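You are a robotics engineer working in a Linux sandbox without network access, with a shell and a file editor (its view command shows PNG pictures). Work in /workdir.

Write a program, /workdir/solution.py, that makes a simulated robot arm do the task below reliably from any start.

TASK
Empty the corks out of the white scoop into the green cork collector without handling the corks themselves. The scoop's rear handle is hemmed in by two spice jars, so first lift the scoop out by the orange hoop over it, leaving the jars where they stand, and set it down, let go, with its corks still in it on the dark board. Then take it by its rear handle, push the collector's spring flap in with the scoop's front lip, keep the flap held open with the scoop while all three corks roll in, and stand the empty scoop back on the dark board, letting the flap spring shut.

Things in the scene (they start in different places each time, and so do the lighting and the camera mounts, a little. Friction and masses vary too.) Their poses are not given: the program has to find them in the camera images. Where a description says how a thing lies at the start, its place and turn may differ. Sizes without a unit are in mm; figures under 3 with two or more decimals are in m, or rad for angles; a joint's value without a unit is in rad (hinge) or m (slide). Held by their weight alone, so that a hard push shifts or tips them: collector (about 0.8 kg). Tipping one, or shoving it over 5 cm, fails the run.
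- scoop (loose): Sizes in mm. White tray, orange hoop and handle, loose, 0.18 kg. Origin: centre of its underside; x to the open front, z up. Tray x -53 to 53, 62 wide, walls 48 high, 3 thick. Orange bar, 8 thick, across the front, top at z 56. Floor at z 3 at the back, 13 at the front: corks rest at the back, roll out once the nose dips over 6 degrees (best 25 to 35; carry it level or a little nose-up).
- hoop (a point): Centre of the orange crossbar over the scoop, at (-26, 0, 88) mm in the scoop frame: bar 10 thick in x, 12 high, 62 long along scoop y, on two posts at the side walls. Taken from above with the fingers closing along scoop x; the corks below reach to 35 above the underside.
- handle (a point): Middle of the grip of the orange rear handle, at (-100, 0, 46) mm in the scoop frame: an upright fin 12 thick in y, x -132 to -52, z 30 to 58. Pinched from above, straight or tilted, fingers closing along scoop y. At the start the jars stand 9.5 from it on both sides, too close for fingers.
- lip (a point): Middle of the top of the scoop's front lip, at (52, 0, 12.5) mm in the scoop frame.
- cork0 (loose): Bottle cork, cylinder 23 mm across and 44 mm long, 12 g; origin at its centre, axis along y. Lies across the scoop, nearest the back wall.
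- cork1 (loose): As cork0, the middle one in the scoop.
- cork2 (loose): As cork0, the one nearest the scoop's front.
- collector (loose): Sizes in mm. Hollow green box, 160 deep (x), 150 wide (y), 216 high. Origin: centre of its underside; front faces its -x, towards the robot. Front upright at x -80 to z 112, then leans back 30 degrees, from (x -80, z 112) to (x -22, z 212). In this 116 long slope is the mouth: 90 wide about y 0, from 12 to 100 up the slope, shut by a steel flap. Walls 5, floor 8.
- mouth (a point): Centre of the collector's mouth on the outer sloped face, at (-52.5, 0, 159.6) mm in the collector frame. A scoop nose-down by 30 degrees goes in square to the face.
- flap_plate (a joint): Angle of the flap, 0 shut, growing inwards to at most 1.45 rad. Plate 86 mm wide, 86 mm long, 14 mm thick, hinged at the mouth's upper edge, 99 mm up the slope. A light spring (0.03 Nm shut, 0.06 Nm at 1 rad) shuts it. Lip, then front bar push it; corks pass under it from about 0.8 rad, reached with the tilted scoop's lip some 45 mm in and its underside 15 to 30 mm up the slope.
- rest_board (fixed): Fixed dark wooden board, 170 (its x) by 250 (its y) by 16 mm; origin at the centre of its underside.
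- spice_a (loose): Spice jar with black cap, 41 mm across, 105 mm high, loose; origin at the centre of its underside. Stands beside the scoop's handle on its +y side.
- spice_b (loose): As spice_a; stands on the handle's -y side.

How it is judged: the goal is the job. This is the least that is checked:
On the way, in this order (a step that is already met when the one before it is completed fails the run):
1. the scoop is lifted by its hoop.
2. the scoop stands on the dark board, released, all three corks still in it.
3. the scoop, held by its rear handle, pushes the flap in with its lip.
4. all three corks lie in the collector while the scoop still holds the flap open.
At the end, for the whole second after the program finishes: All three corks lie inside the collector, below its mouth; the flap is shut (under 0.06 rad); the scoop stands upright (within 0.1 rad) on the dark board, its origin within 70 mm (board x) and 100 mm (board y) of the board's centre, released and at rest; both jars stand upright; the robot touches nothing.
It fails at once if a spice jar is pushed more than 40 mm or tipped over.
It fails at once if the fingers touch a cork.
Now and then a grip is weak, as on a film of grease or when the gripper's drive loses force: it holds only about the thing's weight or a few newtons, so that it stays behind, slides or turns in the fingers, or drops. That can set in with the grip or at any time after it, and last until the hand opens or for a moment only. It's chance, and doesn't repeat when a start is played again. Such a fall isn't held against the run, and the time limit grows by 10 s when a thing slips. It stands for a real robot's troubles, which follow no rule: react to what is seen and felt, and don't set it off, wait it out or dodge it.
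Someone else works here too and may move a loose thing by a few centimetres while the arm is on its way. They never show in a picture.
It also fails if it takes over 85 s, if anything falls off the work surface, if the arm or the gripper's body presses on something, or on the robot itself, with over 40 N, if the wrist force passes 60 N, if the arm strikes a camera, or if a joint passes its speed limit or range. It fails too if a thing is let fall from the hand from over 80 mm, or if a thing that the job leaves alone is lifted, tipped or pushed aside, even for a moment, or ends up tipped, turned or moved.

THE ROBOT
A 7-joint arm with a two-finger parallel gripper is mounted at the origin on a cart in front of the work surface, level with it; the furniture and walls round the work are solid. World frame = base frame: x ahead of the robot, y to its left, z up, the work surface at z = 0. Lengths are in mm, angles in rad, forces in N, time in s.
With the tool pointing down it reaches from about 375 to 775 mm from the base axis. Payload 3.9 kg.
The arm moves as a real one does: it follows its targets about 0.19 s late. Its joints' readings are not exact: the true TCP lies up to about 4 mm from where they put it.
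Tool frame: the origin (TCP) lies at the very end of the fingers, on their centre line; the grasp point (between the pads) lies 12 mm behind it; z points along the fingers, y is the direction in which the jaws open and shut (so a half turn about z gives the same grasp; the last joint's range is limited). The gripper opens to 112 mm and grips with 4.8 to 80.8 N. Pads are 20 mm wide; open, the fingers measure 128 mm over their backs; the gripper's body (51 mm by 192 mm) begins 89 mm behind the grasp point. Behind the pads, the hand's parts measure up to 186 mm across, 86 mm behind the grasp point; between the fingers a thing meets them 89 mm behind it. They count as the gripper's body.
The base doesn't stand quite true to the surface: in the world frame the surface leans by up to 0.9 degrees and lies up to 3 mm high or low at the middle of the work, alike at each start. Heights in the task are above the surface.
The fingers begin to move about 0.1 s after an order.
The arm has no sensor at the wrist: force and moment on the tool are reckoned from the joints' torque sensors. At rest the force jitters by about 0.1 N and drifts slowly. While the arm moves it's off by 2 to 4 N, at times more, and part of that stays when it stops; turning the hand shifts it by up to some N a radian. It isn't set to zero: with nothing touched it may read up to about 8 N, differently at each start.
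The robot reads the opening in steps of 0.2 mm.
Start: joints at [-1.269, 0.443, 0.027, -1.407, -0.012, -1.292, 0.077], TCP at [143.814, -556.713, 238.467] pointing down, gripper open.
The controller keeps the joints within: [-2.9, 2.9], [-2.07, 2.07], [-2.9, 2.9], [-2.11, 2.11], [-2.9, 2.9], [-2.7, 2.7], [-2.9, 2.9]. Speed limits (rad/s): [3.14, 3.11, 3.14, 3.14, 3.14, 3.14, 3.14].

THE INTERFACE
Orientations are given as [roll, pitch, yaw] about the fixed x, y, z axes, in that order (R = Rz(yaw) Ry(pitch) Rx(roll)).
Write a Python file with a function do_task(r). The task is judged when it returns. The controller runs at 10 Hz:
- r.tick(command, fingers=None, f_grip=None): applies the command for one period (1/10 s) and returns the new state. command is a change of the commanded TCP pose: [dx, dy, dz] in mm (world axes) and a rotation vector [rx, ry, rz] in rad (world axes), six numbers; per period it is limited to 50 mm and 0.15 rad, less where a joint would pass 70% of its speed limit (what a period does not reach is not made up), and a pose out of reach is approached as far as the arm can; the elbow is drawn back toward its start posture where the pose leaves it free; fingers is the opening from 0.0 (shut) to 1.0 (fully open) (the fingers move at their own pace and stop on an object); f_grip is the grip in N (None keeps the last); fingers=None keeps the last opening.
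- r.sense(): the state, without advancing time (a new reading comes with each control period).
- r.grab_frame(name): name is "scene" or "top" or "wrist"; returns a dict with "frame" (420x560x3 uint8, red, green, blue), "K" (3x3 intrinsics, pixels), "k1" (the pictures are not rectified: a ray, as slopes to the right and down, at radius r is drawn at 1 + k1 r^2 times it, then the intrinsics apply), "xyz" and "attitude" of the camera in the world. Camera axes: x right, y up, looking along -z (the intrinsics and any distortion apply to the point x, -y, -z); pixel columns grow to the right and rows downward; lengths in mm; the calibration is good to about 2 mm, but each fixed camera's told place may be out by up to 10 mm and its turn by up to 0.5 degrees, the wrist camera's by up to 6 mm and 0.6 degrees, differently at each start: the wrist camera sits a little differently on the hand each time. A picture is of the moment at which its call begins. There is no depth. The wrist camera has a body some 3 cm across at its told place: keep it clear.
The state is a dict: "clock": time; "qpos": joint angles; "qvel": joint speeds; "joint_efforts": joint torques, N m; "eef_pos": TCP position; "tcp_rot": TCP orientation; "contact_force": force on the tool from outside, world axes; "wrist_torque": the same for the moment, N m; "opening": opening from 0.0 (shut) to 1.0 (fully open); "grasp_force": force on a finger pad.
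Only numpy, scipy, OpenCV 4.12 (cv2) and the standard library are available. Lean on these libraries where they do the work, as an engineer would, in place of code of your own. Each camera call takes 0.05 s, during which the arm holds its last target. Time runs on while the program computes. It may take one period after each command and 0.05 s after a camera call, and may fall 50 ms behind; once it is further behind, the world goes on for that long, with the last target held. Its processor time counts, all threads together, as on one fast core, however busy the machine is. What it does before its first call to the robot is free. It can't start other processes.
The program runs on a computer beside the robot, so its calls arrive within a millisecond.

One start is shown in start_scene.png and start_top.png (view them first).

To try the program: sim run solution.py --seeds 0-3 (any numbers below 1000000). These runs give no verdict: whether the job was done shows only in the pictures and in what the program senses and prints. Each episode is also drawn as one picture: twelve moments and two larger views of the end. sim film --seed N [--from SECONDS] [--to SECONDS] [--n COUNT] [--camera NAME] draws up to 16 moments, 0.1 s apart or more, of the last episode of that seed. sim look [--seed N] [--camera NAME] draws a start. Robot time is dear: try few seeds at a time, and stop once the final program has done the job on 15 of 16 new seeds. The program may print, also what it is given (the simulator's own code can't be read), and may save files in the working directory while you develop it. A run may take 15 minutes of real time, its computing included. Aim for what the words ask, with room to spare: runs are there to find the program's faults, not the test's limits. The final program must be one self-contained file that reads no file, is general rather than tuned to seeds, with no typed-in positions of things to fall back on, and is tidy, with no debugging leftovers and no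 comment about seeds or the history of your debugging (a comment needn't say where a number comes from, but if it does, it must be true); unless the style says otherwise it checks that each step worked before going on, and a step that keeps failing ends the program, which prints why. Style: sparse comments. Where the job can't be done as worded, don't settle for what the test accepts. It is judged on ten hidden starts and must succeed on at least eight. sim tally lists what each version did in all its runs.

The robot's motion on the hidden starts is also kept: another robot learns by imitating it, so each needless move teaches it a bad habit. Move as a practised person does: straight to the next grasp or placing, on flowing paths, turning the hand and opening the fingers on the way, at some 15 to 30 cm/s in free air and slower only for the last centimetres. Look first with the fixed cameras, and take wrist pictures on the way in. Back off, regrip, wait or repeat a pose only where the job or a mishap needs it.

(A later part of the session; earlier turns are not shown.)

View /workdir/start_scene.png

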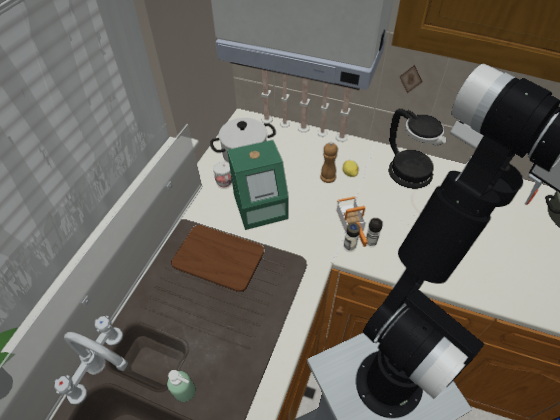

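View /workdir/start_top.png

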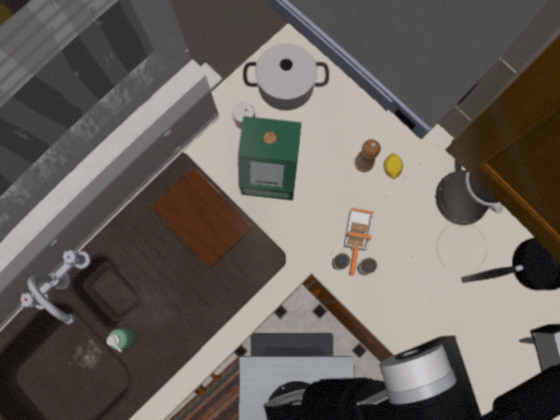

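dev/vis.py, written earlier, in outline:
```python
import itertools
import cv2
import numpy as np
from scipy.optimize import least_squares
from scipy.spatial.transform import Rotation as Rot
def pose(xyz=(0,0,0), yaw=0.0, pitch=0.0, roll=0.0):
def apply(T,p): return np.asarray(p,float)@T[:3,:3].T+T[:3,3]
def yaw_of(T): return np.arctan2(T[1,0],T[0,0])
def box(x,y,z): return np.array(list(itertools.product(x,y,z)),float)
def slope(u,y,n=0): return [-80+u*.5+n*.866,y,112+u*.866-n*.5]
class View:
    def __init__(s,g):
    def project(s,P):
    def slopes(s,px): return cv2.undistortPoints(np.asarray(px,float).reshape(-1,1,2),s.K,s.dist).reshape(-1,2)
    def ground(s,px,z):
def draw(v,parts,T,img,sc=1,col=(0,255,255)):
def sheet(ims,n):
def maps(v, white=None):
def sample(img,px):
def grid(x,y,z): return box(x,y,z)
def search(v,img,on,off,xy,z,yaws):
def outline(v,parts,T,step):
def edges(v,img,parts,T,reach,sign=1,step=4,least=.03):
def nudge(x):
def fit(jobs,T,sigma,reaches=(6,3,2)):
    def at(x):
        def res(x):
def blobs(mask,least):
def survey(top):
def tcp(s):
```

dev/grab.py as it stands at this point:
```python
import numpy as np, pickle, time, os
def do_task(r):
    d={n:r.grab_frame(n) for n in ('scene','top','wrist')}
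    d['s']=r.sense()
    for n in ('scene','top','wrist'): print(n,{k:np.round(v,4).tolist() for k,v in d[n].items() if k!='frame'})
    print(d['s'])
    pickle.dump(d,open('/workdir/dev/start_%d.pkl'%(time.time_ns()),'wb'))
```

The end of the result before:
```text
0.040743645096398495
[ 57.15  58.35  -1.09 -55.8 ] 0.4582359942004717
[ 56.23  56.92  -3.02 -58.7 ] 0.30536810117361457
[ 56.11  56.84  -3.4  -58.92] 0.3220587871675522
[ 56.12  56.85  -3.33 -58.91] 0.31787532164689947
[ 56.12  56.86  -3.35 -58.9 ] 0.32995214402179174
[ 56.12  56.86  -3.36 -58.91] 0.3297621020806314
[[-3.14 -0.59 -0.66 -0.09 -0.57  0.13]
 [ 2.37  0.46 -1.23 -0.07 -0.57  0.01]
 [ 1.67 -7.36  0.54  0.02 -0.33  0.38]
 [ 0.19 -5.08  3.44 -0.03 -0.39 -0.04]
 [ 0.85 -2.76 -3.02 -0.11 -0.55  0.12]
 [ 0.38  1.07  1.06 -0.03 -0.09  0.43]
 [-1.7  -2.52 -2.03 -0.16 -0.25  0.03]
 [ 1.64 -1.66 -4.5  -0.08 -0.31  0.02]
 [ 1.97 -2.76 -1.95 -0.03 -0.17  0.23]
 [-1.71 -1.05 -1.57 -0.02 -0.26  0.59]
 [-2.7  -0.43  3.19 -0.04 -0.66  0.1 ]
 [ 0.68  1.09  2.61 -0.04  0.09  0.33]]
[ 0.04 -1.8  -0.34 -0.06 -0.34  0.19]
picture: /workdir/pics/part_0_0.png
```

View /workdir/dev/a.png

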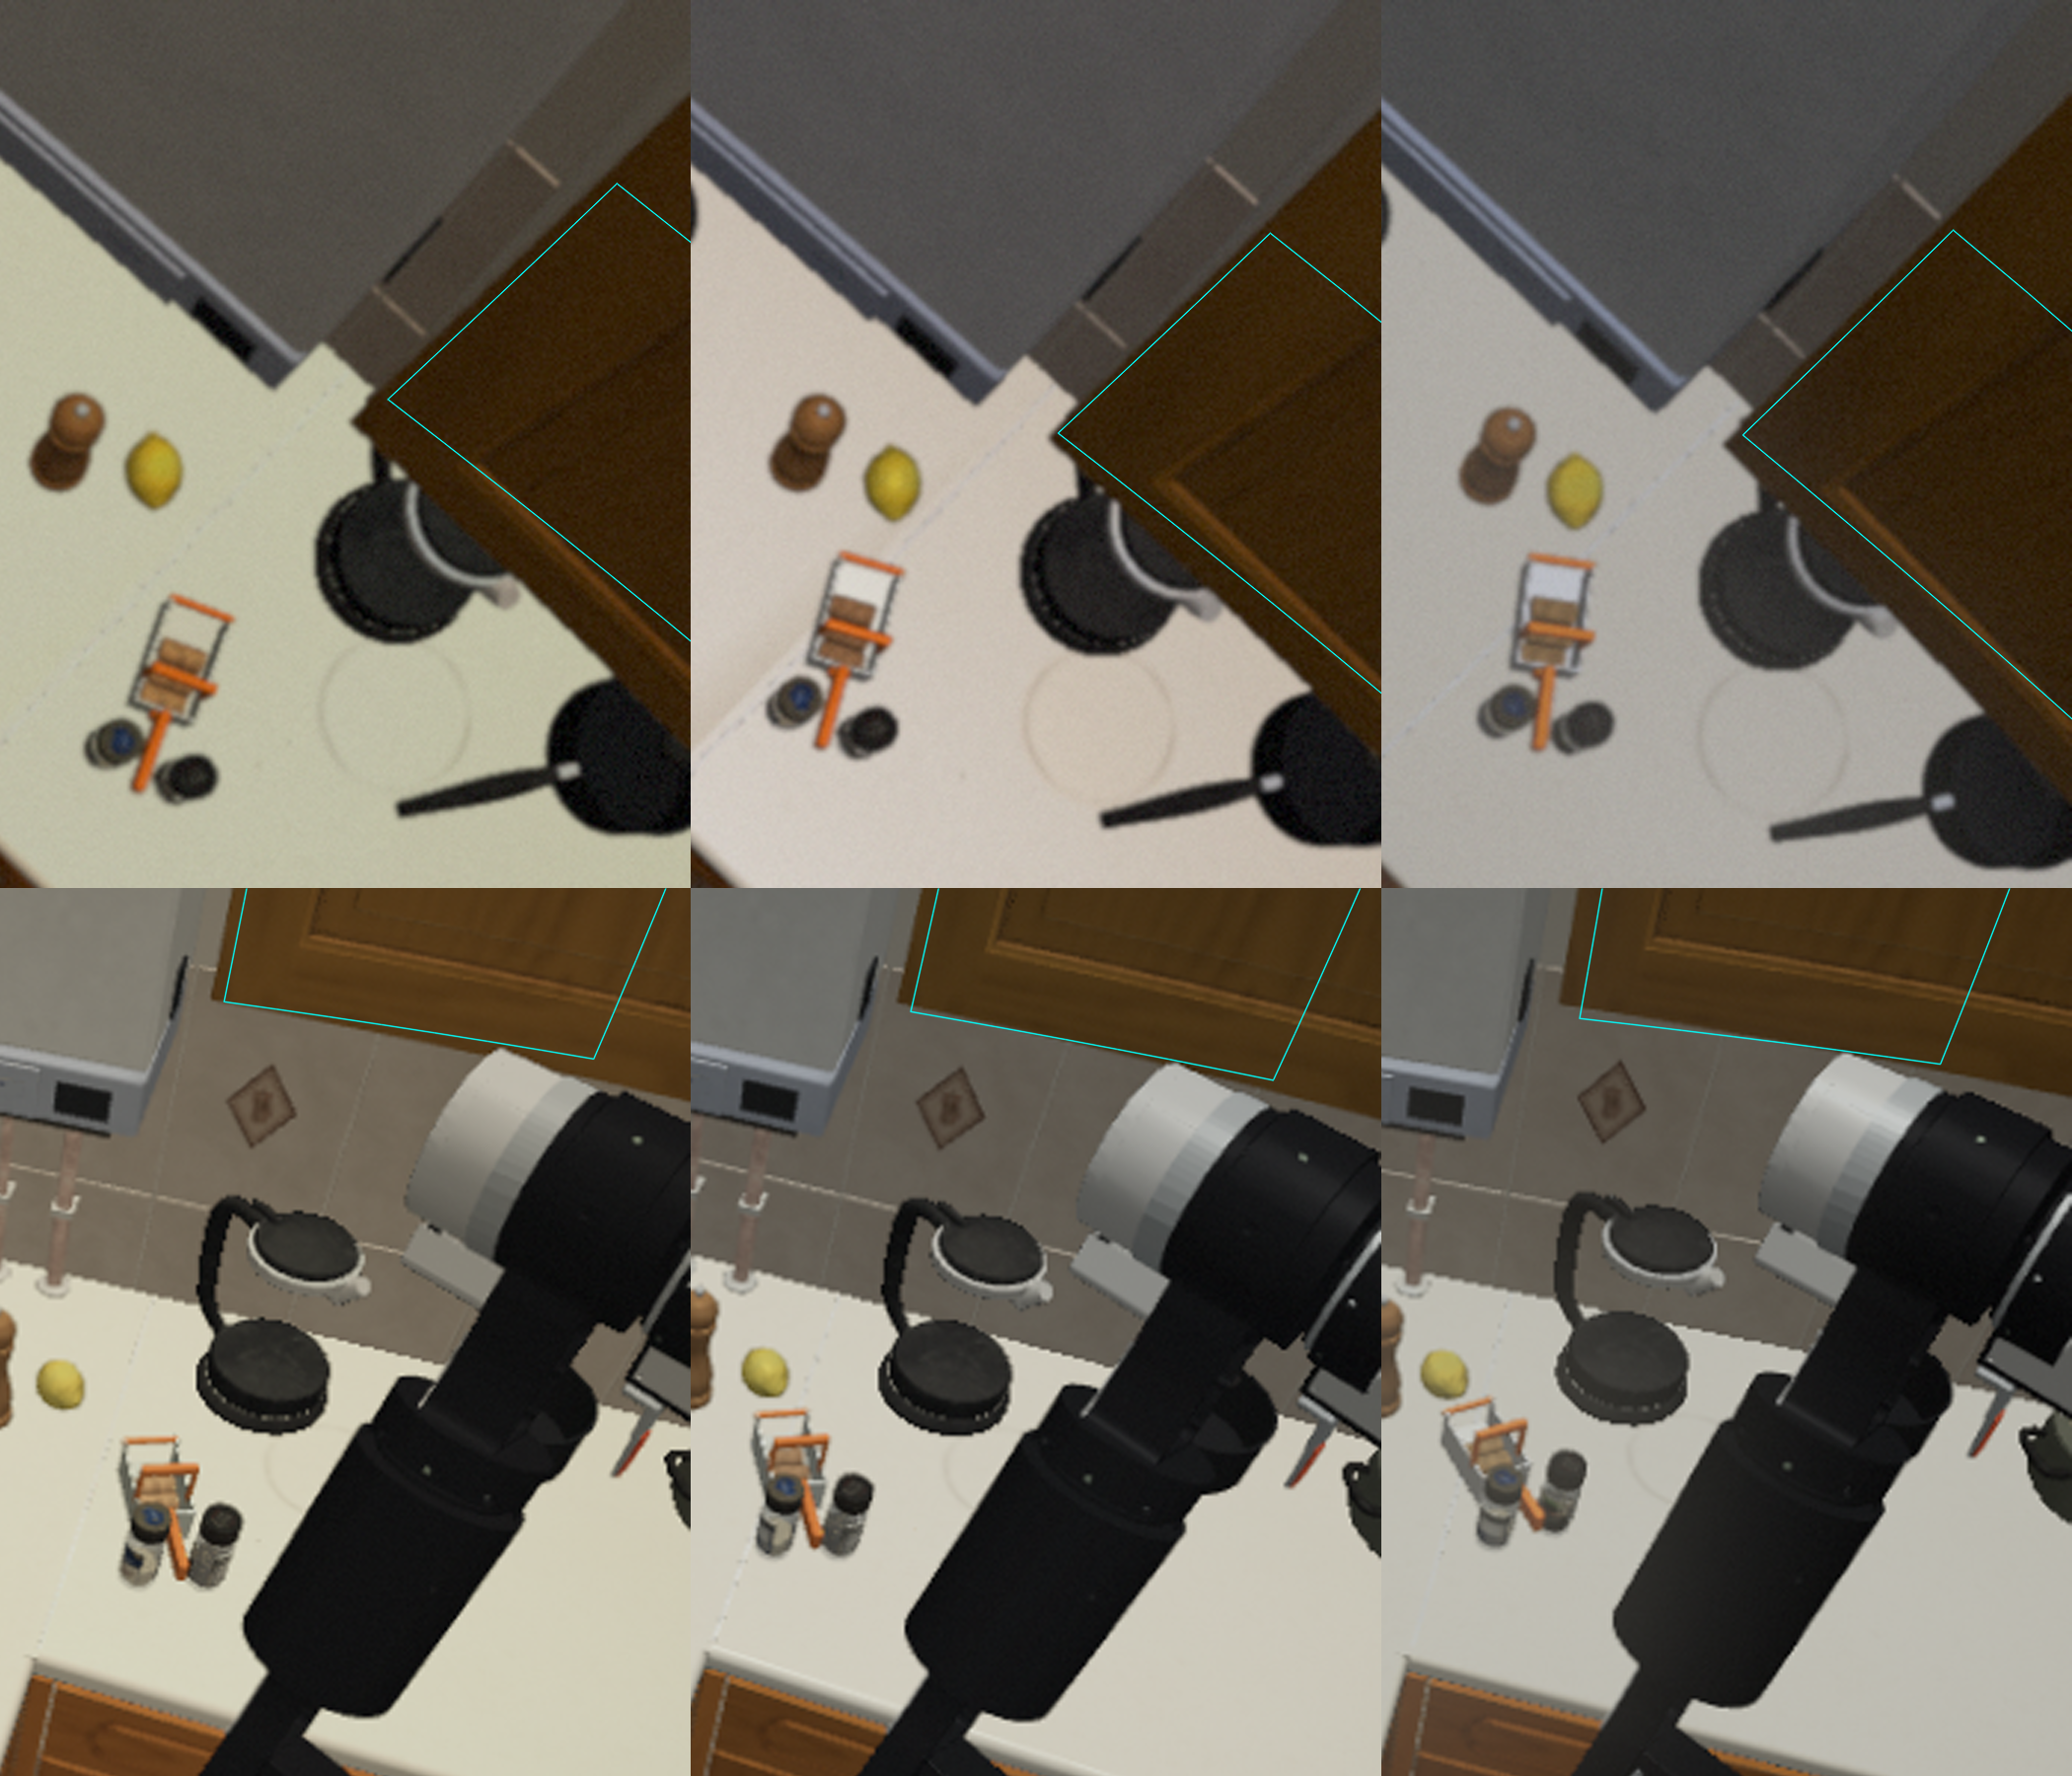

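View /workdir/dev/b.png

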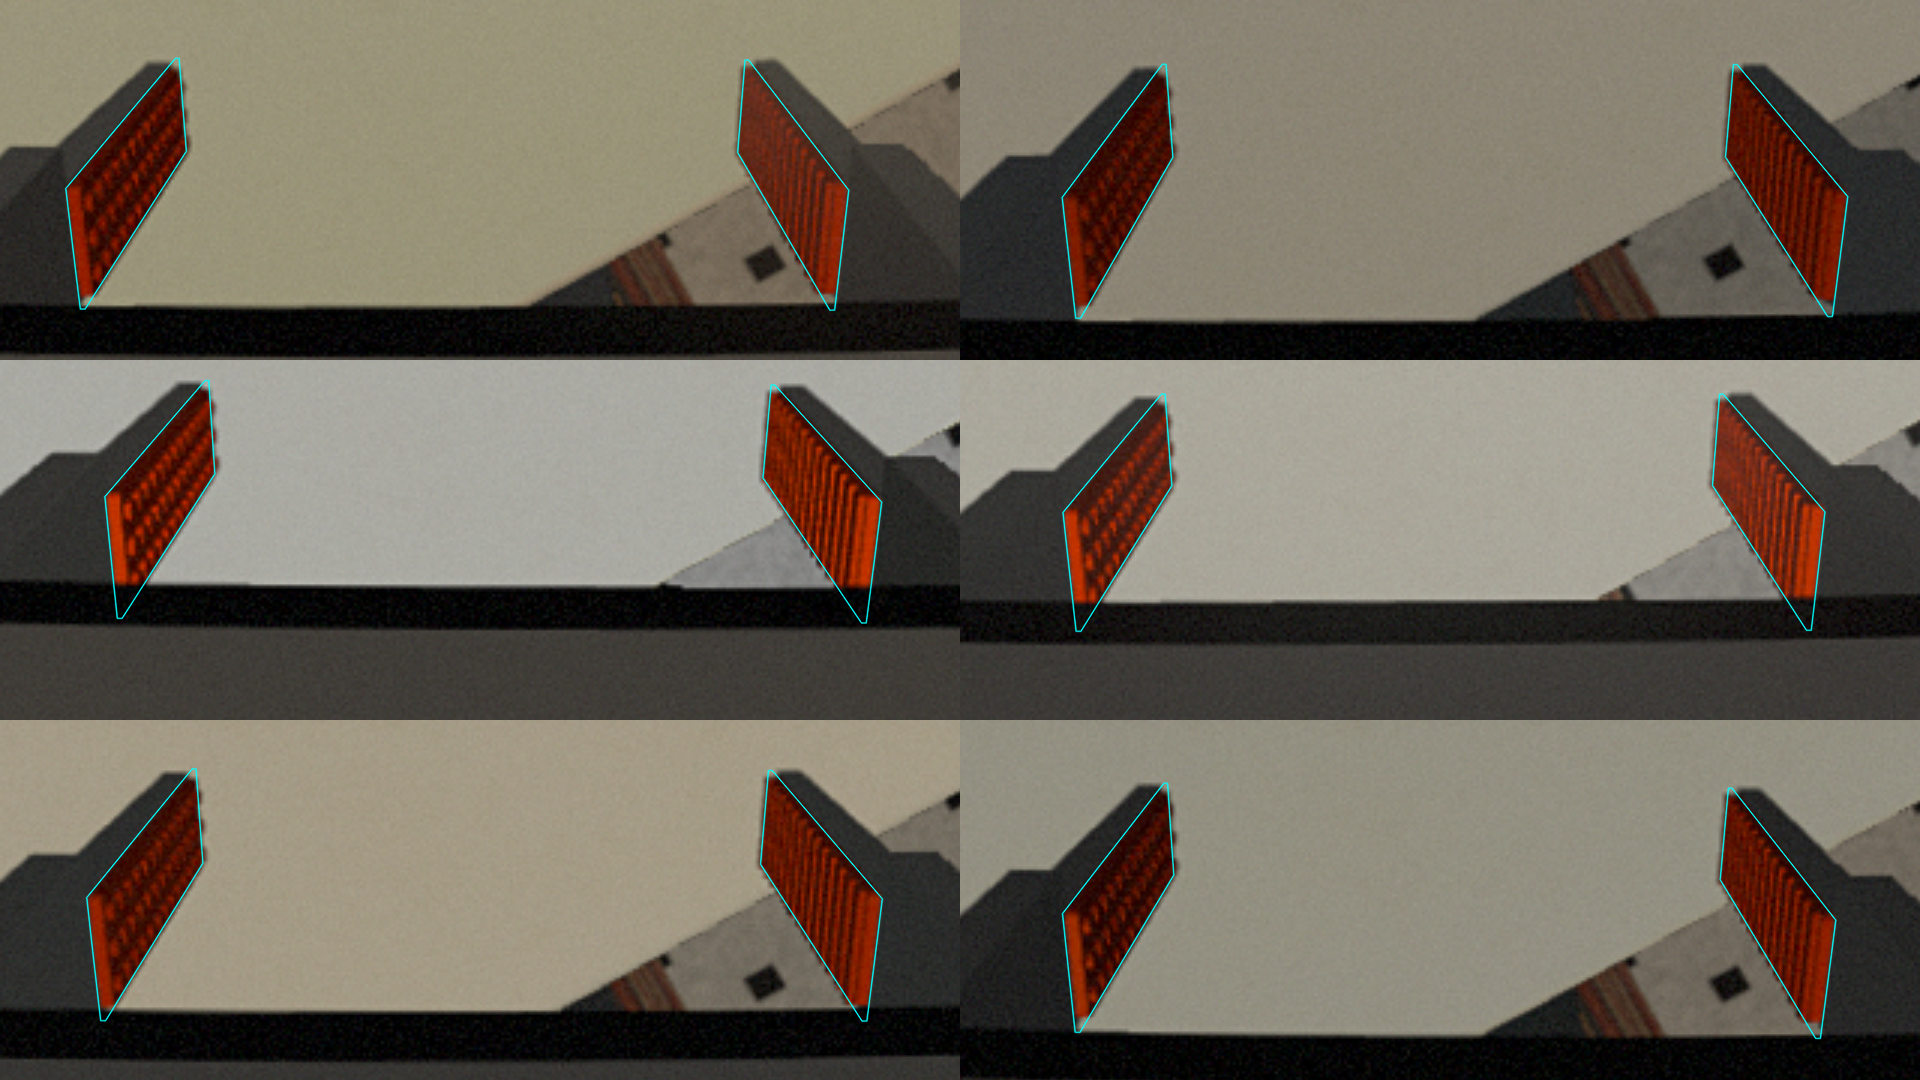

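```bash
cd /workdir; cat > dev/pads.py <<'E'
import pickle,sys,glob; sys.path.insert(0,'dev')
from vis import *
np.set_printoptions(precision=2,suppress=True,linewidth=200)
D=[pickle.load(open(f,'rb')) for f in sorted(glob.glob('dev/s*.pkl'))]
V=[]
for d in D:
    v=maps(View(d['wrist'])); v.T=inv(tcp(d['s']))@v.T; V.append(v)
def pads(p): return [box(q[0:2],q[2:4],q[4:6]) for q in p.reshape(2,6)]
p0=np.array([-9,9,56,58,-57,-3, -9,9,-58,-56,-57,-3.]); p=p0.copy(); n=len(V); X=np.zeros((n,6)); sg=np.array([2.5,2.5,2.5,.004,.004,.004])
M=V[0].T
def P(x): return M@nudge(x)@inv(M)
for reach in (14,8,4,3,2,2,2):
    E=[]
    for v,x in zip(V,X):
        Q,N,q,_=edges(v,v.brown,pads(p),P(x),reach,least=.08,step=3); k=q[:,1]<305
        Q,N,q=Q[k],N[k],q[k]; s=(Q[:,1]<0)*1; b=p.reshape(2,3,2)[s]
        E.append((v,s,(Q-b[...,0])/(b[...,1]-b[...,0]),N,q))
    def res(z):
        XX=z[12:].reshape(n,6); out=[]
        for (v,s,t,N,q),x in zip(E,XX):
            b=z[:12].reshape(2,3,2)[s]; Q=b[...,0]+t*(b[...,1]-b[...,0])
            out.append(((v.project(apply(P(x),Q))-q)*N).sum(1)*.5); out.append(x/sg)
        return np.concatenate(out+[(z[:12]-p0)/1.])
    o=least_squares(res,np.r_[p,X.ravel()],loss='soft_l1',x_scale=np.r_[np.ones(12),np.tile(sg,n)],max_nfev=15); p=o.x[:12]; X=o.x[12:].reshape(n,6); print(p,np.median(abs(o.fun))*2)
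print(X*[1,1,1,57,57,57]); print(X.mean(0)*[1,1,1,57,57,57])
E
python3 dev/pads.py
```

```text
[ -8.93   9.    55.65  58.57 -55.11  -4.11  -8.39   8.74 -58.83 -56.4  -54.93  -4.52] 0.23599940715709522
[ -8.78   8.92  55.54  58.7  -54.73  -4.09  -8.53   8.89 -58.69 -56.41 -55.33  -4.2 ] 0.18341565670372553
[ -8.81   8.91  55.54  58.71 -54.74  -4.1   -8.51   8.91 -58.72 -56.39 -55.24  -4.27] 0.18100756559390302
[ -8.82   8.92  55.55  58.7  -54.78  -4.09  -8.51   8.91 -58.72 -56.39 -55.26  -4.26] 0.17473953141006843
[ -8.97   9.09  55.63  58.54 -55.21  -3.96  -8.61   8.99 -58.63 -56.42 -55.44  -4.18] 0.1698625566581934
[ -9.16   9.32  55.73  58.34 -55.74  -3.74  -8.67   9.05 -58.55 -56.44 -55.59  -4.12] 0.16536419200938873
[ -9.08   9.25  55.71  58.4  -55.59  -3.79  -8.68   9.06 -58.54 -56.44 -55.64  -4.09] 0.17536918148653755
[[-4.62  0.47 -0.09 -0.03 -0.11 -0.06]
 [ 0.98  1.47 -0.62 -0.05 -0.1  -0.12]
 [-4.28  0.56  3.85 -0.02 -0.15 -0.06]
 [ 0.57  2.03  3.2  -0.04  0.14  0.11]
 [ 0.69 -6.42  1.06  0.05 -0.03  0.09]
 [-0.66 -4.17  4.08  0.02 -0.05 -0.08]
 [-0.48 -1.51 -2.45 -0.   -0.11 -0.04]
 [-0.1   1.97  1.77 -0.04  0.06  0.12]
 [-2.29 -1.2  -1.44 -0.02 -0.03 -0.1 ]
 [ 0.85 -0.58 -3.9  -0.02 -0.02 -0.1 ]
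 [ 1.38 -1.66 -1.33  0.03  0.04  0.02]
 [-2.67 -0.18 -0.93 -0.02 -0.    0.21]]
[-0.89 -0.77  0.27 -0.01 -0.03  0.  ]
```

```bash
cd /workdir; cat > solution.py <<'E'
"""Empty the scoop's corks into the collector.

Units are mm, rad, N and s. Poses are 4x4 matrices. The hand frame is the tool
frame turned half about x, so that its z points up when the fingers point down.
"""
import itertools
from collections import namedtuple

import cv2
import numpy as np
from numpy.linalg import inv, norm
from scipy.interpolate import PchipInterpolator
from scipy.optimize import least_squares
from scipy.spatial.transform import Rotation

cv2.setNumThreads(1)


class Failure(Exception):
    """The job cannot go on."""


class Mishap(Exception):
    """A step went wrong and can be tried again."""


# ---------------------------------------------------------------- geometry

def pose(xyz=(0, 0, 0), roll=0.0, pitch=0.0, yaw=0.0):
    T = np.eye(4)
    T[:3, :3] = Rotation.from_euler("xyz", [roll, pitch, yaw]).as_matrix()
    T[:3, 3] = xyz
    return T


def twist(x):
    T = np.eye(4)
    T[:3, :3] = cv2.Rodrigues(x[3:])[0]
    T[:3, 3] = x[:3]
    return T


def coords(T):
    return np.r_[T[:3, 3], Rotation.from_matrix(T[:3, :3]).as_euler("xyz")]


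def apply(T, points):
    return np.asarray(points, float) @ T[:3, :3].T + T[:3, 3]


def yaw_of(T):
    return np.arctan2(T[1, 0], T[0, 0])


def wrap(angle):
    return (angle + np.pi) % (2 * np.pi) - np.pi


def upright(T):
    return pose(T[:3, 3], yaw=yaw_of(T))


def raised(T, dz):
    return pose((0, 0, dz)) @ T


def gap(A, B):
    """How far apart two poses are, a turn counted at 100 mm from its axis."""
    D = inv(A) @ B
    return np.hypot(norm(D[:3, 3]), 100 * norm(cv2.Rodrigues(D[:3, :3])[0]))


def grid(xs, ys, zs):
    return np.array(list(itertools.product(xs, ys, zs)), float)


def rounded_bar(low, high, radius):
    """Hull points of a box with rounded edges."""
    corners = grid(*zip(np.add(low, radius), np.subtract(high, radius)))
    outward = grid((-1, 1), (-1, 1), (-1, 1))
    ways = [w / norm(w) for w in grid((0, 1), (0, 1), (0, 1))[1:]]
    return np.vstack([corners + outward * w * radius for w in ways])


def on_slope(up, inward=0.0, y=0.0):
    """Point in the collector frame, measured from the foot of its sloped face."""
    return [-80 + 0.5 * up + 0.866 * inward, y, 112 + 0.866 * up - 0.5 * inward]


# solids and holes are convex point sets; on and off are points with and without the thing's colour.
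Model = namedtuple("Model", "hue edge_hue solids holes on off")

SCOOP = Model(
    "red", "vivid",
    [rounded_bar((-31, -31, 82), (-21, 31, 94), 2),
     rounded_bar((-132, -6, 30), (-53, 6, 58), 3),
     rounded_bar((46, -31, 48), (54, 31, 56), 3.9),
     grid((-31, -21), (28, 31), (46, 84)),
     grid((-31, -21), (-31, -28), (46, 84))], [],
    np.vstack([grid([-26], range(-24, 25, 12), [92]), grid([50], range(-24, 25, 12), [54]),
               grid(range(-124, -59, 16), [0], [56])]),
    np.vstack([grid([-26], (-48, 48), [92]), grid((30, 66), (-20, 0, 20), [55]),
               grid((-120, -90, -66), (-22, 22), [56]), [[-146, 0, 56]]]))
COLLECTOR = Model(
    "green", "green_edge",
    [np.array([[x, y, z] for y in (-75, 75) for x, z in
               ((-80, 0), (-80, 112), (-22, 212), (-22, 216), (80, 216), (80, 0))], float)],
    [np.array([on_slope(up, inward, y) for up, inward in ((12, 4), (100, 1)) for y in (-45, 45)])],
    np.vstack([grid((-12, 70), (-65, -30, 30, 65), [216]), grid([-80], (-68, 68), (8, 55, 104)),
               [on_slope(up, 0, y) for up in (10, 50, 90) for y in (-60, 60)]]),
    np.vstack([grid([95], (-60, 0, 60), [216]), grid((0, 60), (-95, 95), [216]),
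               grid([-100], (-90, -45, 0, 45, 90), [0]),
               [on_slope(up, 0, y) for up in (25, 55, 85) for y in (-32, 0, 32)]]))
BOARD_SIZE, BOARD_TOP = (170, 250), 16
BOARD = Model("brown", "brown", [grid((-85, 85), (-125, 125), (0, BOARD_TOP))], [], None, None)
PADS = Model("brown", "brown",
             [grid((-9, 9), (56 * s, 58.5 * s), (4, 55.5)) for s in (-1, 1)], [], None, None)

TOOL = pose(roll=np.pi)
STROKE = 112
NOSE = pose((53, 0, 0))

# How far a fit may depart from its first guess: x, y, z, then turns about them.
ON_SURFACE = (30, 30, 0, 0, 0, 0.3)
NEAR_SURFACE = (30, 30, 4, 0, 0, 0.3)
IN_HAND = (5, 5, 8, 0.08, 0.08, 0.05)
ON_MOUNT = (3, 3, 3, 0.004, 0.004, 0.004)


# ------------------------------------------------------------------ vision

class View:
    """One picture, its camera and its colour maps."""

    def __init__(self, shot, white=None):
        self.K = np.array(shot["K"], float)
        self.k1 = shot["k1"]
        self.T = pose(shot["xyz"], *shot["attitude"]) @ TOOL
        image = cv2.GaussianBlur(shot["frame"], (0, 0), 0.7).astype(np.float32)
        thin = image[::6, ::6].reshape(-1, 3)
        light = thin.sum(1)
        bright = np.median(thin[light >= np.percentile(light, 85)], axis=0)
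        self.white = bright if white is None else white
        r, g, b = cv2.split(image / self.white.astype(np.float32))
        red = r - g
        brown = red / (r + g + 0.15)
        self.maps = {"red": red, "brown": brown, "green": -brown, "green_edge": -red * 2,
                     "vivid": np.maximum(r - b, 0) / (r + b + 0.15), "light": g}
        self.clear = np.ones(red.shape, np.uint8)
        self.clear[[0, 1, -2, -1]] = self.clear[:, [0, 1, -2, -1]] = 0

    def project(self, points):
        c = (points - self.T[:3, 3]) @ self.T[:3, :3]
        n = c[..., :2] / np.maximum(c[..., 2:], 1)
        n = n * (1 + self.k1 * np.minimum((n * n).sum(-1, keepdims=True), 1.5))
        return n * np.diag(self.K)[:2] + self.K[:2, 2]

    def at_height(self, pixels, z):
        pixels = np.asarray(pixels, float).reshape(-1, 1, 2)
        n = cv2.undistortPoints(pixels, self.K, np.array([self.k1, 0, 0, 0])).reshape(-1, 2)
        rays = np.c_[n, np.ones(len(n))] @ self.T[:3, :3].T
        return self.T[:3, 3] + rays * ((z - self.T[2, 3]) / rays[:, 2:])

    def paint(self, mask, points, value, margin=0):
        hull = cv2.convexHull(np.int32(np.round(self.project(points))))
        cv2.fillConvexPoly(mask, hull, value)
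        if margin:
            cv2.polylines(mask, [hull], True, value, 2 * margin)

    def hide(self, points):
        self.paint(self.clear, points, 0, margin=3)

    def sample(self, hue, pixels):
        return cv2.remap(self.maps[hue], pixels.astype(np.float32), None, cv2.INTER_LINEAR,
                         borderMode=cv2.BORDER_REPLICATE)

    def sees(self, pixels):
        return cv2.remap(self.clear, pixels.astype(np.float32), None, cv2.INTER_NEAREST) > 0

    def blobs(self, hue, level, area):
        mask = (self.maps[hue] > level).astype(np.uint8)
        found = cv2.findContours(mask, cv2.RETR_EXTERNAL, cv2.CHAIN_APPROX_NONE)[0]
        return [c for c in found if cv2.contourArea(c) > area]


def outline(view, model, T):
    """Model points on the visible outline, with their outward normals in the picture."""
    hulls, points, normals, owners = [], [], [], []
    for k, part in enumerate(model.solids + model.holes):
        px = view.project(apply(T, part)).astype(np.float32)
        order = cv2.convexHull(px, returnPoints=False).ravel()
        part, px = part[order], px[order]
        along = px - np.roll(px, 1, axis=0)
        length = norm(along, axis=1) + 1e-6
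        out = np.c_[along[:, 1], -along[:, 0]] / length[:, None]
        solid = k < len(model.solids)
        if solid:
            hulls.append((px, out))
        for i, count in enumerate(np.minimum(length // 4, 14).astype(int)):
            share = (np.arange(count)[:, None] + 0.5) / max(count, 1)
            points.append(part[i - 1] + share * (part[i] - part[i - 1]))
            normals.append(np.tile(out[i] if solid else -out[i], (count, 1)))
            owners.append(np.full(count, k))
    points, normals, owners = map(np.concatenate, (points, normals, owners))
    if not len(points):
        return points, normals
    px = view.project(apply(T, points))
    keep = view.sees(px[None])[0]
    for k, (corners, out) in enumerate(hulls):
        outside = (((px + 2 * normals)[:, None] - corners) * out).sum(2).max(1) > 0
        keep &= outside | (owners == k) | (owners >= len(hulls))
    return points[keep], normals[keep]


def edge_offsets(view, hue, px, normals, reach):
    """Distance along each normal to the place where the colour ends, and whether it does."""
    steps = np.arange(-reach - 1.5, reach + 1.6, 0.5)
    line = px[:, None] + steps[:, None] * normals[:, None]
    values, clear = view.sample(hue, line), view.sees(line)
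    fall = (values[:, :-4] - values[:, 4:]) * clear[:, :-4] * clear[:, 4:]
    steps = steps[2:-2]
    best = (fall * (1 - 0.4 * (steps / reach) ** 2))[:, 1:-1].argmax(1) + 1
    a, b, c = (fall[np.arange(len(best)), best + i] for i in (-1, 0, 1))
    shift = np.clip(0.5 * (a - c) / np.minimum(a - 2 * b + c, -1e-6), -1, 1)
    return steps[best] + 0.5 * shift, b > 0.035


Fit = namedtuple("Fit", "pose share count")


def fit(view, model, guess, freedom, reaches=(6, 3, 2)):
    """Pose that lays the model's outline on the colour edges; share and count of points that agree."""
    freedom = np.array(freedom, float)
    basis = np.diag(freedom)[freedom > 0]
    x = np.zeros(len(basis))
    for reach in reaches:
        T = guess @ twist(x @ basis)
        points, normals = outline(view, model, T)
        expected = len(points)
        if expected < 12:
            return Fit(guess, 0.0, 0)
        px = view.project(apply(T, points))
        offsets, found = edge_offsets(view, model.edge_hue, px, normals, reach)
        points, normals = points[found], normals[found]
        targets = (px[found] * normals).sum(1) + offsets[found]

        def residuals(x):
            px = view.project(apply(guess @ twist(x @ basis), points))
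            return np.r_[(px * normals).sum(1) - targets, x]

        result = least_squares(residuals, x, loss="cauchy", f_scale=reach / 3, max_nfev=6, ftol=1e-2)
        x = result.x
    count = int((np.abs(result.fun[:len(points)]) < 1.3).sum())
    return Fit(guess @ twist(x @ basis), count / expected, count)


def search(view, model, centres, yaws, pivot=(0, 0, 0)):
    """Best upright pose by colour, with the model's pivot at one of the centres."""
    points = np.vstack([model.on, model.off]) - pivot
    split, best, choice = len(model.on), -np.inf, None
    for yaw in yaws:
        px = view.project(centres[:, None] + apply(pose(yaw=yaw), points))
        colour = np.sqrt(np.maximum(view.sample(model.hue, px), 0)) * view.sees(px)
        score = colour[:, :split].mean(1) - colour[:, split:].mean(1)
        if score.max() > best:
            best, choice = score.max(), pose(centres[score.argmax()], yaw=yaw)
    return choice @ pose(np.negative(pivot))


def locate(view, model, guess, freedom, reaches=(6, 3, 2)):
    """Fit near the guess, and look further round it if that fits badly."""
    near = fit(view, model, guess, freedom, reaches)
    if near.share > 0.7 or near.count == 0:
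        return near
    span = np.arange(-56, 57, 4)
    start = search(view, model, guess[:3, 3] + grid(span, span, [0]),
                   yaw_of(guess) + np.arange(-0.4, 0.41, 0.08))
    far = fit(view, model, start, freedom, reaches)
    return far if far.share > near.share + 0.1 and far.count > near.count else near


def find_board(view):
    shapes = [cv2.minAreaRect(view.at_height(c, BOARD_TOP)[:, :2].astype(np.float32))
              for level in (0.09, 0.12, 0.15, 0.18) for c in view.blobs("brown", level, 1500)]
    if not shapes:
        return Fit(None, 0.0, 0)
    centre, size, angle = min(shapes, key=lambda s: norm(np.sort(s[1]) - BOARD_SIZE))
    guess = pose((*centre, 0), yaw=np.radians(angle + 90 * (size[0] > size[1])))
    return fit(view, BOARD, guess, ON_SURFACE)


def find_collector(view):
    blobs = view.blobs("green", 0.08, 500)
    if not blobs:
        return Fit(None, 0.0, 0)
    middle = view.at_height(max(blobs, key=cv2.contourArea), 170).mean(0) * (1, 1, 0)
    span = np.arange(-48, 49, 8)
    guess = search(view, COLLECTOR, middle + grid(span, span, [0]), np.arange(-np.pi, np.pi, 0.12))
    return fit(view, COLLECTOR, guess, ON_SURFACE)


def find_scoop(view, z):
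    rows, cols = np.nonzero(view.maps["red"][::2, ::2] * view.clear[::2, ::2] > 0.22)
    if not len(rows):
        return Fit(None, 0.0, 0)
    hoops = view.at_height(np.c_[cols, rows] * 2, z + 92) - (0, 0, 92)
    hoops = hoops[::len(hoops) // 400 + 1]
    guess = search(view, SCOOP, hoops, np.arange(-np.pi, np.pi, 0.08), pivot=(-26, 0, 0))
    return fit(view, SCOOP, guess, ON_SURFACE)


def cork_share(view, scoop):
    """Share of the tray's visible inside that has the colour of cork."""
    tray = np.zeros_like(view.clear)
    view.paint(tray, apply(scoop, grid((-46, 48), (-14, 14), [22])), 1)
    for part in SCOOP.solids:
        view.paint(tray, apply(scoop, part), 0, margin=4)
    vivid = view.maps["vivid"][(tray & view.clear) > 0]
    return float((vivid > 0.2).mean()) if vivid.size else 0.0


# ------------------------------------------------------------------ motion

FAST, BRISK, SLOW, CREEP = 260, 150, 70, 12
ACCELERATION = 700
TURN_RADIUS = 210


class Arm:
    def __init__(self, robot):
        self.robot = robot
        self.state = robot.sense()
        self.target = self.hand
        self.fingers = self.grip = None

    @property
    def hand(self):
        return pose(self.state["eef_pos"], *self.state["tcp_rot"]) @ TOOL

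    @property
    def width(self):
        return self.state["opening"] * STROKE

    def set_fingers(self, width, grip=None):
        self.fingers, self.grip = width / STROKE, grip

    def step(self, goal=None):
        goal = self.target if goal is None else goal
        move = goal[:3, 3] - self.target[:3, 3]
        turn = Rotation.from_matrix(goal[:3, :3] @ self.target[:3, :3].T).as_rotvec()
        command = np.r_[move, turn] / max(1, norm(move) / 48, norm(turn) / 0.145)
        self.state = self.robot.tick(command, self.fingers, self.grip)
        moved = twist(command)
        self.target = self.target.copy()
        self.target[:3, :3] = moved[:3, :3] @ self.target[:3, :3]
        self.target[:3, 3] += command[:3]

    def wait(self, ticks):
        for _ in range(ticks):
            self.step()

    def travel(self, route, watch=lambda leg: False):
        """Follow route(), a list of (hand pose, speed), in one smooth move.

        The route is asked for anew each period, so it follows what watch(leg)
        learns on the way. The move ends early, giving True, if watch returns true.
        """
        weights = np.repeat([1, TURN_RADIUS], 3)
        start = coords(self.target)

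        def waypoints():
            way = np.array([start] + [coords(T) for T, _ in route()])
            bearing = np.arctan2(way[:, 1], way[:, 0])
            way[:, 5] = bearing + wrap(way[:, 5] - bearing)
            return way * weights

        way = waypoints()
        knots = np.r_[0, np.cumsum(norm(np.diff(way, axis=0), axis=1) + 0.1)]
        curve = PchipInterpolator(knots, way)
        places, times = timetable(curve, knots, [speed for _, speed in route()])
        t, period, owed = 0.0, 0.1, np.zeros(6)
        while t < times[-1] or norm(owed) > 0.5:
            # The advance slows while a large correction is being taken up.
            t += period * np.clip(1.4 - norm(owed) / 20, 0.2, 1)
            place = np.interp(t, times, places)
            owed *= max(0.5, 1 - 14 / (norm(owed) + 1e-6))
            goal = (curve(place) + owed) / weights
            self.step(pose(goal[:3], *goal[3:]))
            began = self.state["clock"]
            if watch(min(np.searchsorted(knots, place) - 1, len(knots) - 2)):
                return True
            period = 0.1 + min(self.robot.sense()["clock"] - began, 0.05)
            updated = PchipInterpolator(knots, waypoints())
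            owed += curve(place) - updated(place)
            curve = updated
        return False


def timetable(curve, knots, speeds):
    """Places along the curve and when they are due, within the speed and acceleration limits."""
    places = np.linspace(0, knots[-1], int(knots[-1]) + 3)
    lengths = norm(np.diff(curve(places), axis=0), axis=1) + 1e-6
    heading = np.diff(curve(places), axis=0) / lengths[:, None]
    bend = norm(np.diff(heading, axis=0), axis=1) / lengths[1:] + 1e-6
    limit = np.take(speeds, np.searchsorted(knots, places[1:-1]) - 1)
    v = np.r_[0, np.minimum(limit, np.sqrt(1.5 * ACCELERATION / bend)), 0]
    for i in range(1, len(v)):
        v[i] = min(v[i], np.sqrt(v[i - 1] ** 2 + 2 * ACCELERATION * lengths[i - 1]))
    for i in range(len(v) - 2, -1, -1):
        v[i] = min(v[i], np.sqrt(v[i + 1] ** 2 + 2 * ACCELERATION * lengths[i]))
    return places, np.r_[0, np.cumsum(2 * lengths / (v[1:] + v[:-1]))]


# ----------------------------------------------------------------- the job

# Hand poses in the scoop frame. Both lean the wrist away from the wall units.
HOOP_GRASP = pose((-26, 0, 88), yaw=-np.pi / 2, pitch=-0.2) @ pose((0, 0, -20))
HANDLE_GRASP = pose((-96, 0, 46), pitch=-0.1) @ pose((0, 0, -17))
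OPEN, GRIP = 44, 60
POUR_PITCH = 0.54
TRIES = 4


class Job:
    def __init__(self, robot):
        self.robot = robot
        self.arm = Arm(robot)
        self.mount = np.eye(4)
        self.white = None
        self.last_look = -1.0
        self.held = None
        self.emptied = False

    # Seeing

    def fixed_view(self, name):
        return View(self.robot.grab_frame(name))

    def wrist_view(self):
        view = View(self.robot.grab_frame("wrist"), self.white)
        self.last_look = self.arm.state["clock"]
        view.hand = view.T @ inv(self.told_mount)
        view.T = view.hand @ self.mount
        half = self.arm.width / 2
        for s in (-1, 1):
            view.hide(apply(view.hand, np.vstack([grid((-10, 10), (s * (half - 1), s * (half + 8)), (0, 56)),
                                                  grid((-12, 12), (s * half, s * (half + 32)), [89])])))
        view.clear[int(view.project(apply(view.hand, (27, 0, 101)))[1]) - 10:] = 0
        return view

    def due(self, interval=0.2):
        return self.arm.state["clock"] - self.last_look > interval

    def survey(self):
        wrist = View(self.robot.grab_frame("wrist"))
        self.white = wrist.white * 230 / wrist.white.max()
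        self.told_mount = inv(self.arm.hand) @ wrist.T
        wrist.T = self.told_mount
        wrist.clear[305:] = 0
        pads = fit(wrist, PADS, np.eye(4), ON_MOUNT, (16, 10, 5, 3, 2))
        self.mount = inv(pads.pose) @ self.told_mount if pads.share > 0.5 else self.told_mount

        top, scene = self.fixed_view("top"), self.fixed_view("scene")
        self.first = {"top": {}, "scene": {}}
        for name, model, found in (("board", BOARD, find_board(top)),
                                   ("collector", COLLECTOR, find_collector(top)),
                                   ("scoop", SCOOP, find_scoop(top, 0))):
            if found.share < 0.45:
                raise Failure(f"the {name} is not to be seen")
            other = fit(scene, model, found.pose, ON_SURFACE, (10, 5, 3, 2))
            second = other.pose if other.share > 0.6 and gap(other.pose, found.pose) < 40 else found.pose
            self.first["top"][name], self.first["scene"][name] = found.pose, second
            setattr(self, name, pose((found.pose[:3, 3] + second[:3, 3]) / 2, yaw=yaw_of(found.pose)))
        self.seen = {name: things["collector"] for name, things in self.first.items()}

    def camera_shift(self, name):
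        """What a fixed camera's measures are out by, judged on the board."""
        return pose(self.board[:3, 3] - self.first[name]["board"][:3, 3])

    def check_collector(self, name):
        """Follow the collector with a fixed camera in case it has been moved."""
        found = locate(self.fixed_view(name), COLLECTOR, self.seen[name], ON_SURFACE)
        self.last_look = self.arm.state["clock"]
        if found.share > 0.55 and gap(found.pose, self.seen[name]) > 6:
            self.seen[name] = found.pose
            moved = self.camera_shift(name) @ found.pose
            moved[2, 3] = self.collector[2, 3]
            if gap(moved, self.collector) > 8:
                print("the collector has been moved")
                self.collector = moved

    def track_scoop(self):
        found = locate(self.wrist_view(), SCOOP, self.scoop, NEAR_SURFACE, (12, 5, 2))
        if found.share > 0.55 and found.count > 35:
            self.scoop, self.sighted = found.pose, self.arm.state["clock"]

    def check_hold(self, view=None):
        """Make sure the scoop is still in the fingers, and see how it sits there."""
        if self.arm.width < 6:
            raise Mishap("the scoop is out of the fingers")
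        if view is not None:
            found = fit(view, SCOOP, view.hand @ self.held, IN_HAND, (12, 5, 2))
            self.now_held = inv(view.hand) @ found.pose

    # Moving

    def carrying(self, scoop):
        return scoop @ inv(self.held)

    def rest_pose(self):
        """On the board, along its length, far enough out for the handle to be in easy reach."""
        out = self.board[:3, 1] * np.sign(self.board[:2, 1] @ self.board[:2, 3])
        centre = apply(self.board, (0, 0, BOARD_TOP))
        shift = np.clip(585 - norm(centre[:2]), 10, 55)
        return pose(centre + shift * out, yaw=np.arctan2(out[1], out[0]))

    def passing(self, start, end, y, z, share):
        """Scoop pose on the way from start to end, its nose well before the collector at that y."""
        a, b = (apply(inv(self.collector), (T @ NOSE)[:3, 3]) for T in (start, end))
        x = min(a[0] + (b[0] - a[0]) * np.clip((y - a[1]) / (b[1] - a[1]), 0, 1), -125)
        yaw = yaw_of(start) + share * wrap(yaw_of(end) - yaw_of(start))
        return pose((*apply(self.collector, (x, y, 0))[:2], z), yaw=yaw, pitch=-0.03) @ inv(NOSE)

    def at_mouth(self, point, pitch):
        return self.collector @ pose(point, pitch=pitch) @ inv(NOSE)

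    def grasp(self, grasp, route, thickness):
        self.sighted = -np.inf
        self.arm.set_fingers(OPEN)

        def watch(leg):
            above = inv(self.scoop @ grasp) @ self.arm.hand
            if norm(above[:2, 3]) < 90 and self.arm.hand[2, 3] > (self.scoop @ grasp)[2, 3] + 10 and self.due():
                self.track_scoop()

        self.arm.travel(route, watch)
        self.arm.set_fingers(0, GRIP)
        self.arm.wait(2)
        self.check_collector("scene")
        for _ in range(10):
            before = self.arm.width
            self.arm.step()
            if abs(self.arm.width - before) < 0.5 and before < OPEN - 5:
                break
        if abs(self.arm.width - thickness) > 4:
            raise Mishap("the fingers missed their hold")
        self.held = inv(self.arm.hand) @ self.scoop
        view = self.wrist_view()
        found = fit(view, SCOOP, self.scoop, (10, 10, 1, 0, 0, 0.1), (12, 5, 2))
        if found.share > 0.5:
            self.scoop = found.pose
            self.held = inv(view.hand) @ self.scoop
        print("corks", cork_share(view, self.scoop))

    def landing(self):
        rest = self.rest_pose()
        return [(self.carrying(raised(rest, 22)), FAST), (self.carrying(raised(rest, 4)), SLOW),
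                (self.carrying(raised(rest, -7)), CREEP)]

    def set_down(self, route, look):
        forces = []

        def watch(leg):
            height = (self.arm.hand @ self.held)[2, 3] - self.rest_pose()[2, 3]
            forces.append(self.arm.state["contact_force"][2])
            if height < 14:
                self.check_hold()
                return len(forces) > 6 and forces[-1] > np.median(forces[-7:-2]) + 4.5
            if self.due():
                look(leg, height)
            else:
                self.check_hold()

        touched = self.arm.travel(lambda: route() + self.landing(), watch)
        self.scoop = upright(self.arm.hand @ self.held)
        print("touched", touched, self.scoop[2, 3] - self.rest_pose()[2, 3])
        self.arm.set_fingers(OPEN)
        self.arm.step(raised(self.arm.target, max(0, self.arm.hand[2, 3] - self.arm.target[2, 3])))
        for _ in range(10):
            self.arm.step()
            if self.arm.width > 22:
                break
        self.held = None

    def move_to_board(self):
        def approach():
            hand = self.scoop @ HOOP_GRASP
            return [(raised(hand, 88), FAST), (raised(hand, 35), BRISK), (hand, SLOW)]

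        self.grasp(HOOP_GRASP, approach, 10)
        start = self.scoop

        def route():
            rest, z = self.rest_pose(), start[2, 3] + 124
            return [(self.carrying(raised(start, 12)), SLOW),
                    (self.carrying(raised(start, 92)), BRISK),
                    (self.carrying(start @ pose((0, 15, 120))), BRISK),
                    (self.carrying(self.passing(start, rest, -70, z, 0.35)), FAST),
                    (self.carrying(self.passing(start, rest, 100, z, 0.7)), FAST)]

        def look(leg, height):
            view = self.wrist_view()
            self.check_hold(view)
            view.hide(apply(view.hand @ self.held, grid((-53, 54), (-31, 31), (0, 56))))
            for part in SCOOP.solids[:2]:
                view.hide(apply(view.hand @ self.held, part))
            if leg in (3, 4, 5):
                found = fit(view, COLLECTOR, self.collector, NEAR_SURFACE, (20, 8, 3, 2))
                if found.share > 0.6 and found.count > 50:
                    self.collector = found.pose
            if leg == 5 and height > 30:
                found = fit(view, BOARD, self.board, NEAR_SURFACE, (16, 6, 3, 2))
                if found.share > 0.6 and found.count > 25:
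                    self.board = found.pose

        self.set_down_from(start, route, look)

    def set_down_from(self, start, route, look):
        forces = []
        legs = len(route())

        def watch(leg):
            height = (self.arm.hand @ self.held)[2, 3] - self.rest_pose()[2, 3]
            forces.append(self.arm.state["contact_force"][2])
            self.check_hold()
            if leg >= legs and height < 16:
                return forces[-1] > np.median(forces[-7:-2]) + 4.5
            if self.due():
                look(leg, height)

        touched = self.arm.travel(lambda: route() + self.landing(), watch)
        self.scoop = upright(self.arm.hand @ self.held)
        print("touched", touched, self.scoop[2, 3] - self.rest_pose()[2, 3])
        self.arm.set_fingers(OPEN)
        self.arm.step(raised(self.arm.target, max(0, self.arm.hand[2, 3] - self.arm.target[2, 3])))
        for _ in range(10):
            self.arm.step()
            if self.arm.width > 22:
                break
        self.held = None

    def take_handle(self):
        here = self.arm.target

        def route():
            hand = self.scoop @ HANDLE_GRASP
            return [(raised(here, 36), BRISK),
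                    (self.scoop @ pose((-62, 0, 114), yaw=-0.75, pitch=-0.14), FAST),
                    (raised(hand, 46), FAST), (raised(hand, 20), BRISK), (hand, SLOW)]

        self.grasp(HANDLE_GRASP, route, 12)

    def pour(self):
        start = self.scoop

        def route():
            before = self.at_mouth((-118, 0, 138), -0.03)
            return [(self.carrying(raised(start, 12)), SLOW),
                    (self.carrying(raised(start, 40) @ pose(pitch=-0.03)), BRISK),
                    (self.carrying(self.passing(start, before, 100, before[2, 3], 0.7) @ pose((-15, 0, 0))), FAST),
                    (self.carrying(before), FAST),
                    (self.carrying(self.at_mouth(on_slope(31, 14), 0.03)), SLOW),
                    (self.carrying(self.at_mouth(on_slope(30, 32), 0.27)), BRISK),
                    (self.carrying(self.at_mouth(on_slope(21.5, 46), POUR_PITCH)), BRISK)]

        cameras = itertools.cycle(("wrist", "top", "wrist", "scene"))

        def watch(leg):
            self.check_hold()
            if self.due():
                name = next(cameras)
                if name == "wrist":
                    self.check_hold(self.wrist_view())
                else:
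                    self.check_collector(name)

        self.arm.travel(route, watch)
        for _ in range(5):
            self.arm.wait(2)
            view = self.wrist_view()
            print("corks", cork_share(view, view.hand @ self.held))

    def put_back(self):
        start = self.at_mouth((-118, 0, 138), 0)

        def route():
            return [(self.carrying(self.at_mouth(on_slope(24, 8), 0.46)), BRISK),
                    (self.carrying(self.at_mouth((-112, 8, 146), 0.25)), BRISK),
                    (self.carrying(self.passing(start, self.rest_pose(), 110, start[2, 3], 0.5)), FAST)]

        self.set_down_from(start, route, lambda leg, height: self.check_hold(self.wrist_view()))
        here = self.arm.target
        self.arm.travel(lambda: [(raised(here, 75), BRISK)])
        self.arm.wait(2)

    def run(self):
        self.survey()
        self.move_to_board()
        self.take_handle()
        self.pour()
        self.put_back()


def do_task(r):
    try:
        Job(r).run()
    except (Failure, Mishap) as why:
        print("stopped:", why)
E
cat > dev/hook.py <<'E'

import pickle as _pk, time as _tm
_LOG=dict(ticks=[],shots=[],fits=[]); _R=[None]
_fit=fit
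def fit(view,model,guess,freedom,reaches=(6,3,2)):
    o=_fit(view,model,guess,freedom,reaches)
    nm=[k for k in ('SCOOP','COLLECTOR','BOARD','PADS') if globals()[k] is model][0]
    _LOG['fits'].append(dict(i=getattr(view,'idx',-1),m=nm,guess=guess,pose=o.pose,share=o.share,count=o.count,T=view.T,hand=getattr(view,'hand',None),free=freedom,clear=np.packbits(view.clear)))
    return o
_vi=View.__init__
def _init(s,shot,*a,**k):
    _vi(s,shot,*a,**k); s.idx=shot.get('idx',-1)
View.__init__=_init
class _Rec:
    def __init__(s,r): s.r=r; s.job=None
    def sense(s): return s.r.sense()
    def tick(s,c,f=None,g=None):
        st=s.r.tick(c,f,g); _LOG['ticks'].append((np.array(c),f,g,st)); return st
    def grab_frame(s,n):
        t=s.r.sense()['clock']; g=dict(s.r.grab_frame(n)); g['idx']=len(_LOG['shots']); g['name']=n; g['t']=t; g['state']=s.r.sense(); _LOG['shots'].append(g); return g
_do=do_task
_print=print
def print(*a): _print('%.1f'%_R[0].sense()['clock'],*a)
def do_task(r):
    _R[0]=r
    try: _do(_Rec(r))
    finally:
        n='/workdir/dev/log/%d.pkl'%(_tm.time_ns()//1000%10**10); _print(n); _pk.dump(_LOG,open(n,'wb'))
E
mkdir -p dev/log; cat > dev/go.sh <<'E'
cd /workdir; cat solution.py dev/hook.py $2 > dev/logged.py; sim run dev/logged.py --seeds $1
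E
cat > dev/show.py <<'E'
import sys,pickle; sys.path[:0]=['/workdir','/workdir/dev']
import numpy as np, cv2, solution as S
from vis import draw, sheet
np.set_printoptions(precision=1,suppress=True,linewidth=200)
L=pickle.load(open('/workdir/dev/log/%s.pkl'%sys.argv[1],'rb'))
c=lambda T:S.coords(T)*[1,1,1,57.3,57.3,57.3]
mode=sys.argv[2]; t0,t1=(float(sys.argv[3]),float(sys.argv[4])) if len(sys.argv)>4 else (0,999)
if 'f' in mode:
  for f in L['fits']:
    g=L['shots'][f['i']]
    if t0<=g['t']<=t1: print(f['i'],'%.2f'%g['t'],g['name'],f['m'][:5],'%.2f'%f['share'],f['count'],c(f['pose']), c(np.linalg.inv(f['hand'])@f['pose']) if f['hand'] is not None and f['m']=='SCOOP' else '')
if 't' in mode:
  for cm,f,g,s in L['ticks']:
    if t0<=s['clock']<=t1: print('%.2f'%s['clock'],cm[:3],'%.2f'%np.linalg.norm(cm[3:]),s['eef_pos'],s['contact_force'],'w%.1f g%.0f'%(s['opening']*112,s['grasp_force']),'q4 %.2f'%s['qpos'][3],(s['wrist_torque']*10))
if 'p' in mode:
  ims=[]; sh=[g for g in L['shots'] if t0<=g['t']<=t1]
  if len(sh)>16: sh=[sh[int(i)] for i in np.linspace(0,len(sh)-1,16)]
  for g in sh:
    im=g['frame'].copy(); v=S.View(g)
    for f in L['fits']:
      if f['i']==g['idx'] and f['count']:
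        v.T=f['T']; m=getattr(S,f['m']); draw(v,m.solids+m.holes,f['pose'],im,1,(0,255,255) if f['share']>.55 else (255,0,255))
    cv2.putText(im,'%d %.1f'%(g['idx'],g['t']),(5,410),0,.8,(255,255,0),2); ims.append(im)
  cv2.imwrite('/workdir/dev/a.png',sheet(ims,4))
E
sh dev/go.sh 0
```

```text
seed 0: ran (23.27 s, 0.62 s of it while the program computed)
  peaks (forces smoothed over 0.04 s; joint_speed as a share of its limit): {'wrist_N': 17.24, 'joint_speed': 0.46}
  printed:
    5.0 corks 0.3922018348623853
    9.2 touched True 2.9032664829999817
    12.7 corks 0.5638697557921102
    16.9 corks 0.0
    17.1 corks 0.0
    17.4 corks 0.0
    17.6 corks 0.0
    17.9 corks 0.0
    20.7 touched True 9.383213319008796
    /workdir/dev/log/6547363921.pkl
seed 0 drawn, picture: /workdir/pics/film_14_0.png
1 run
```

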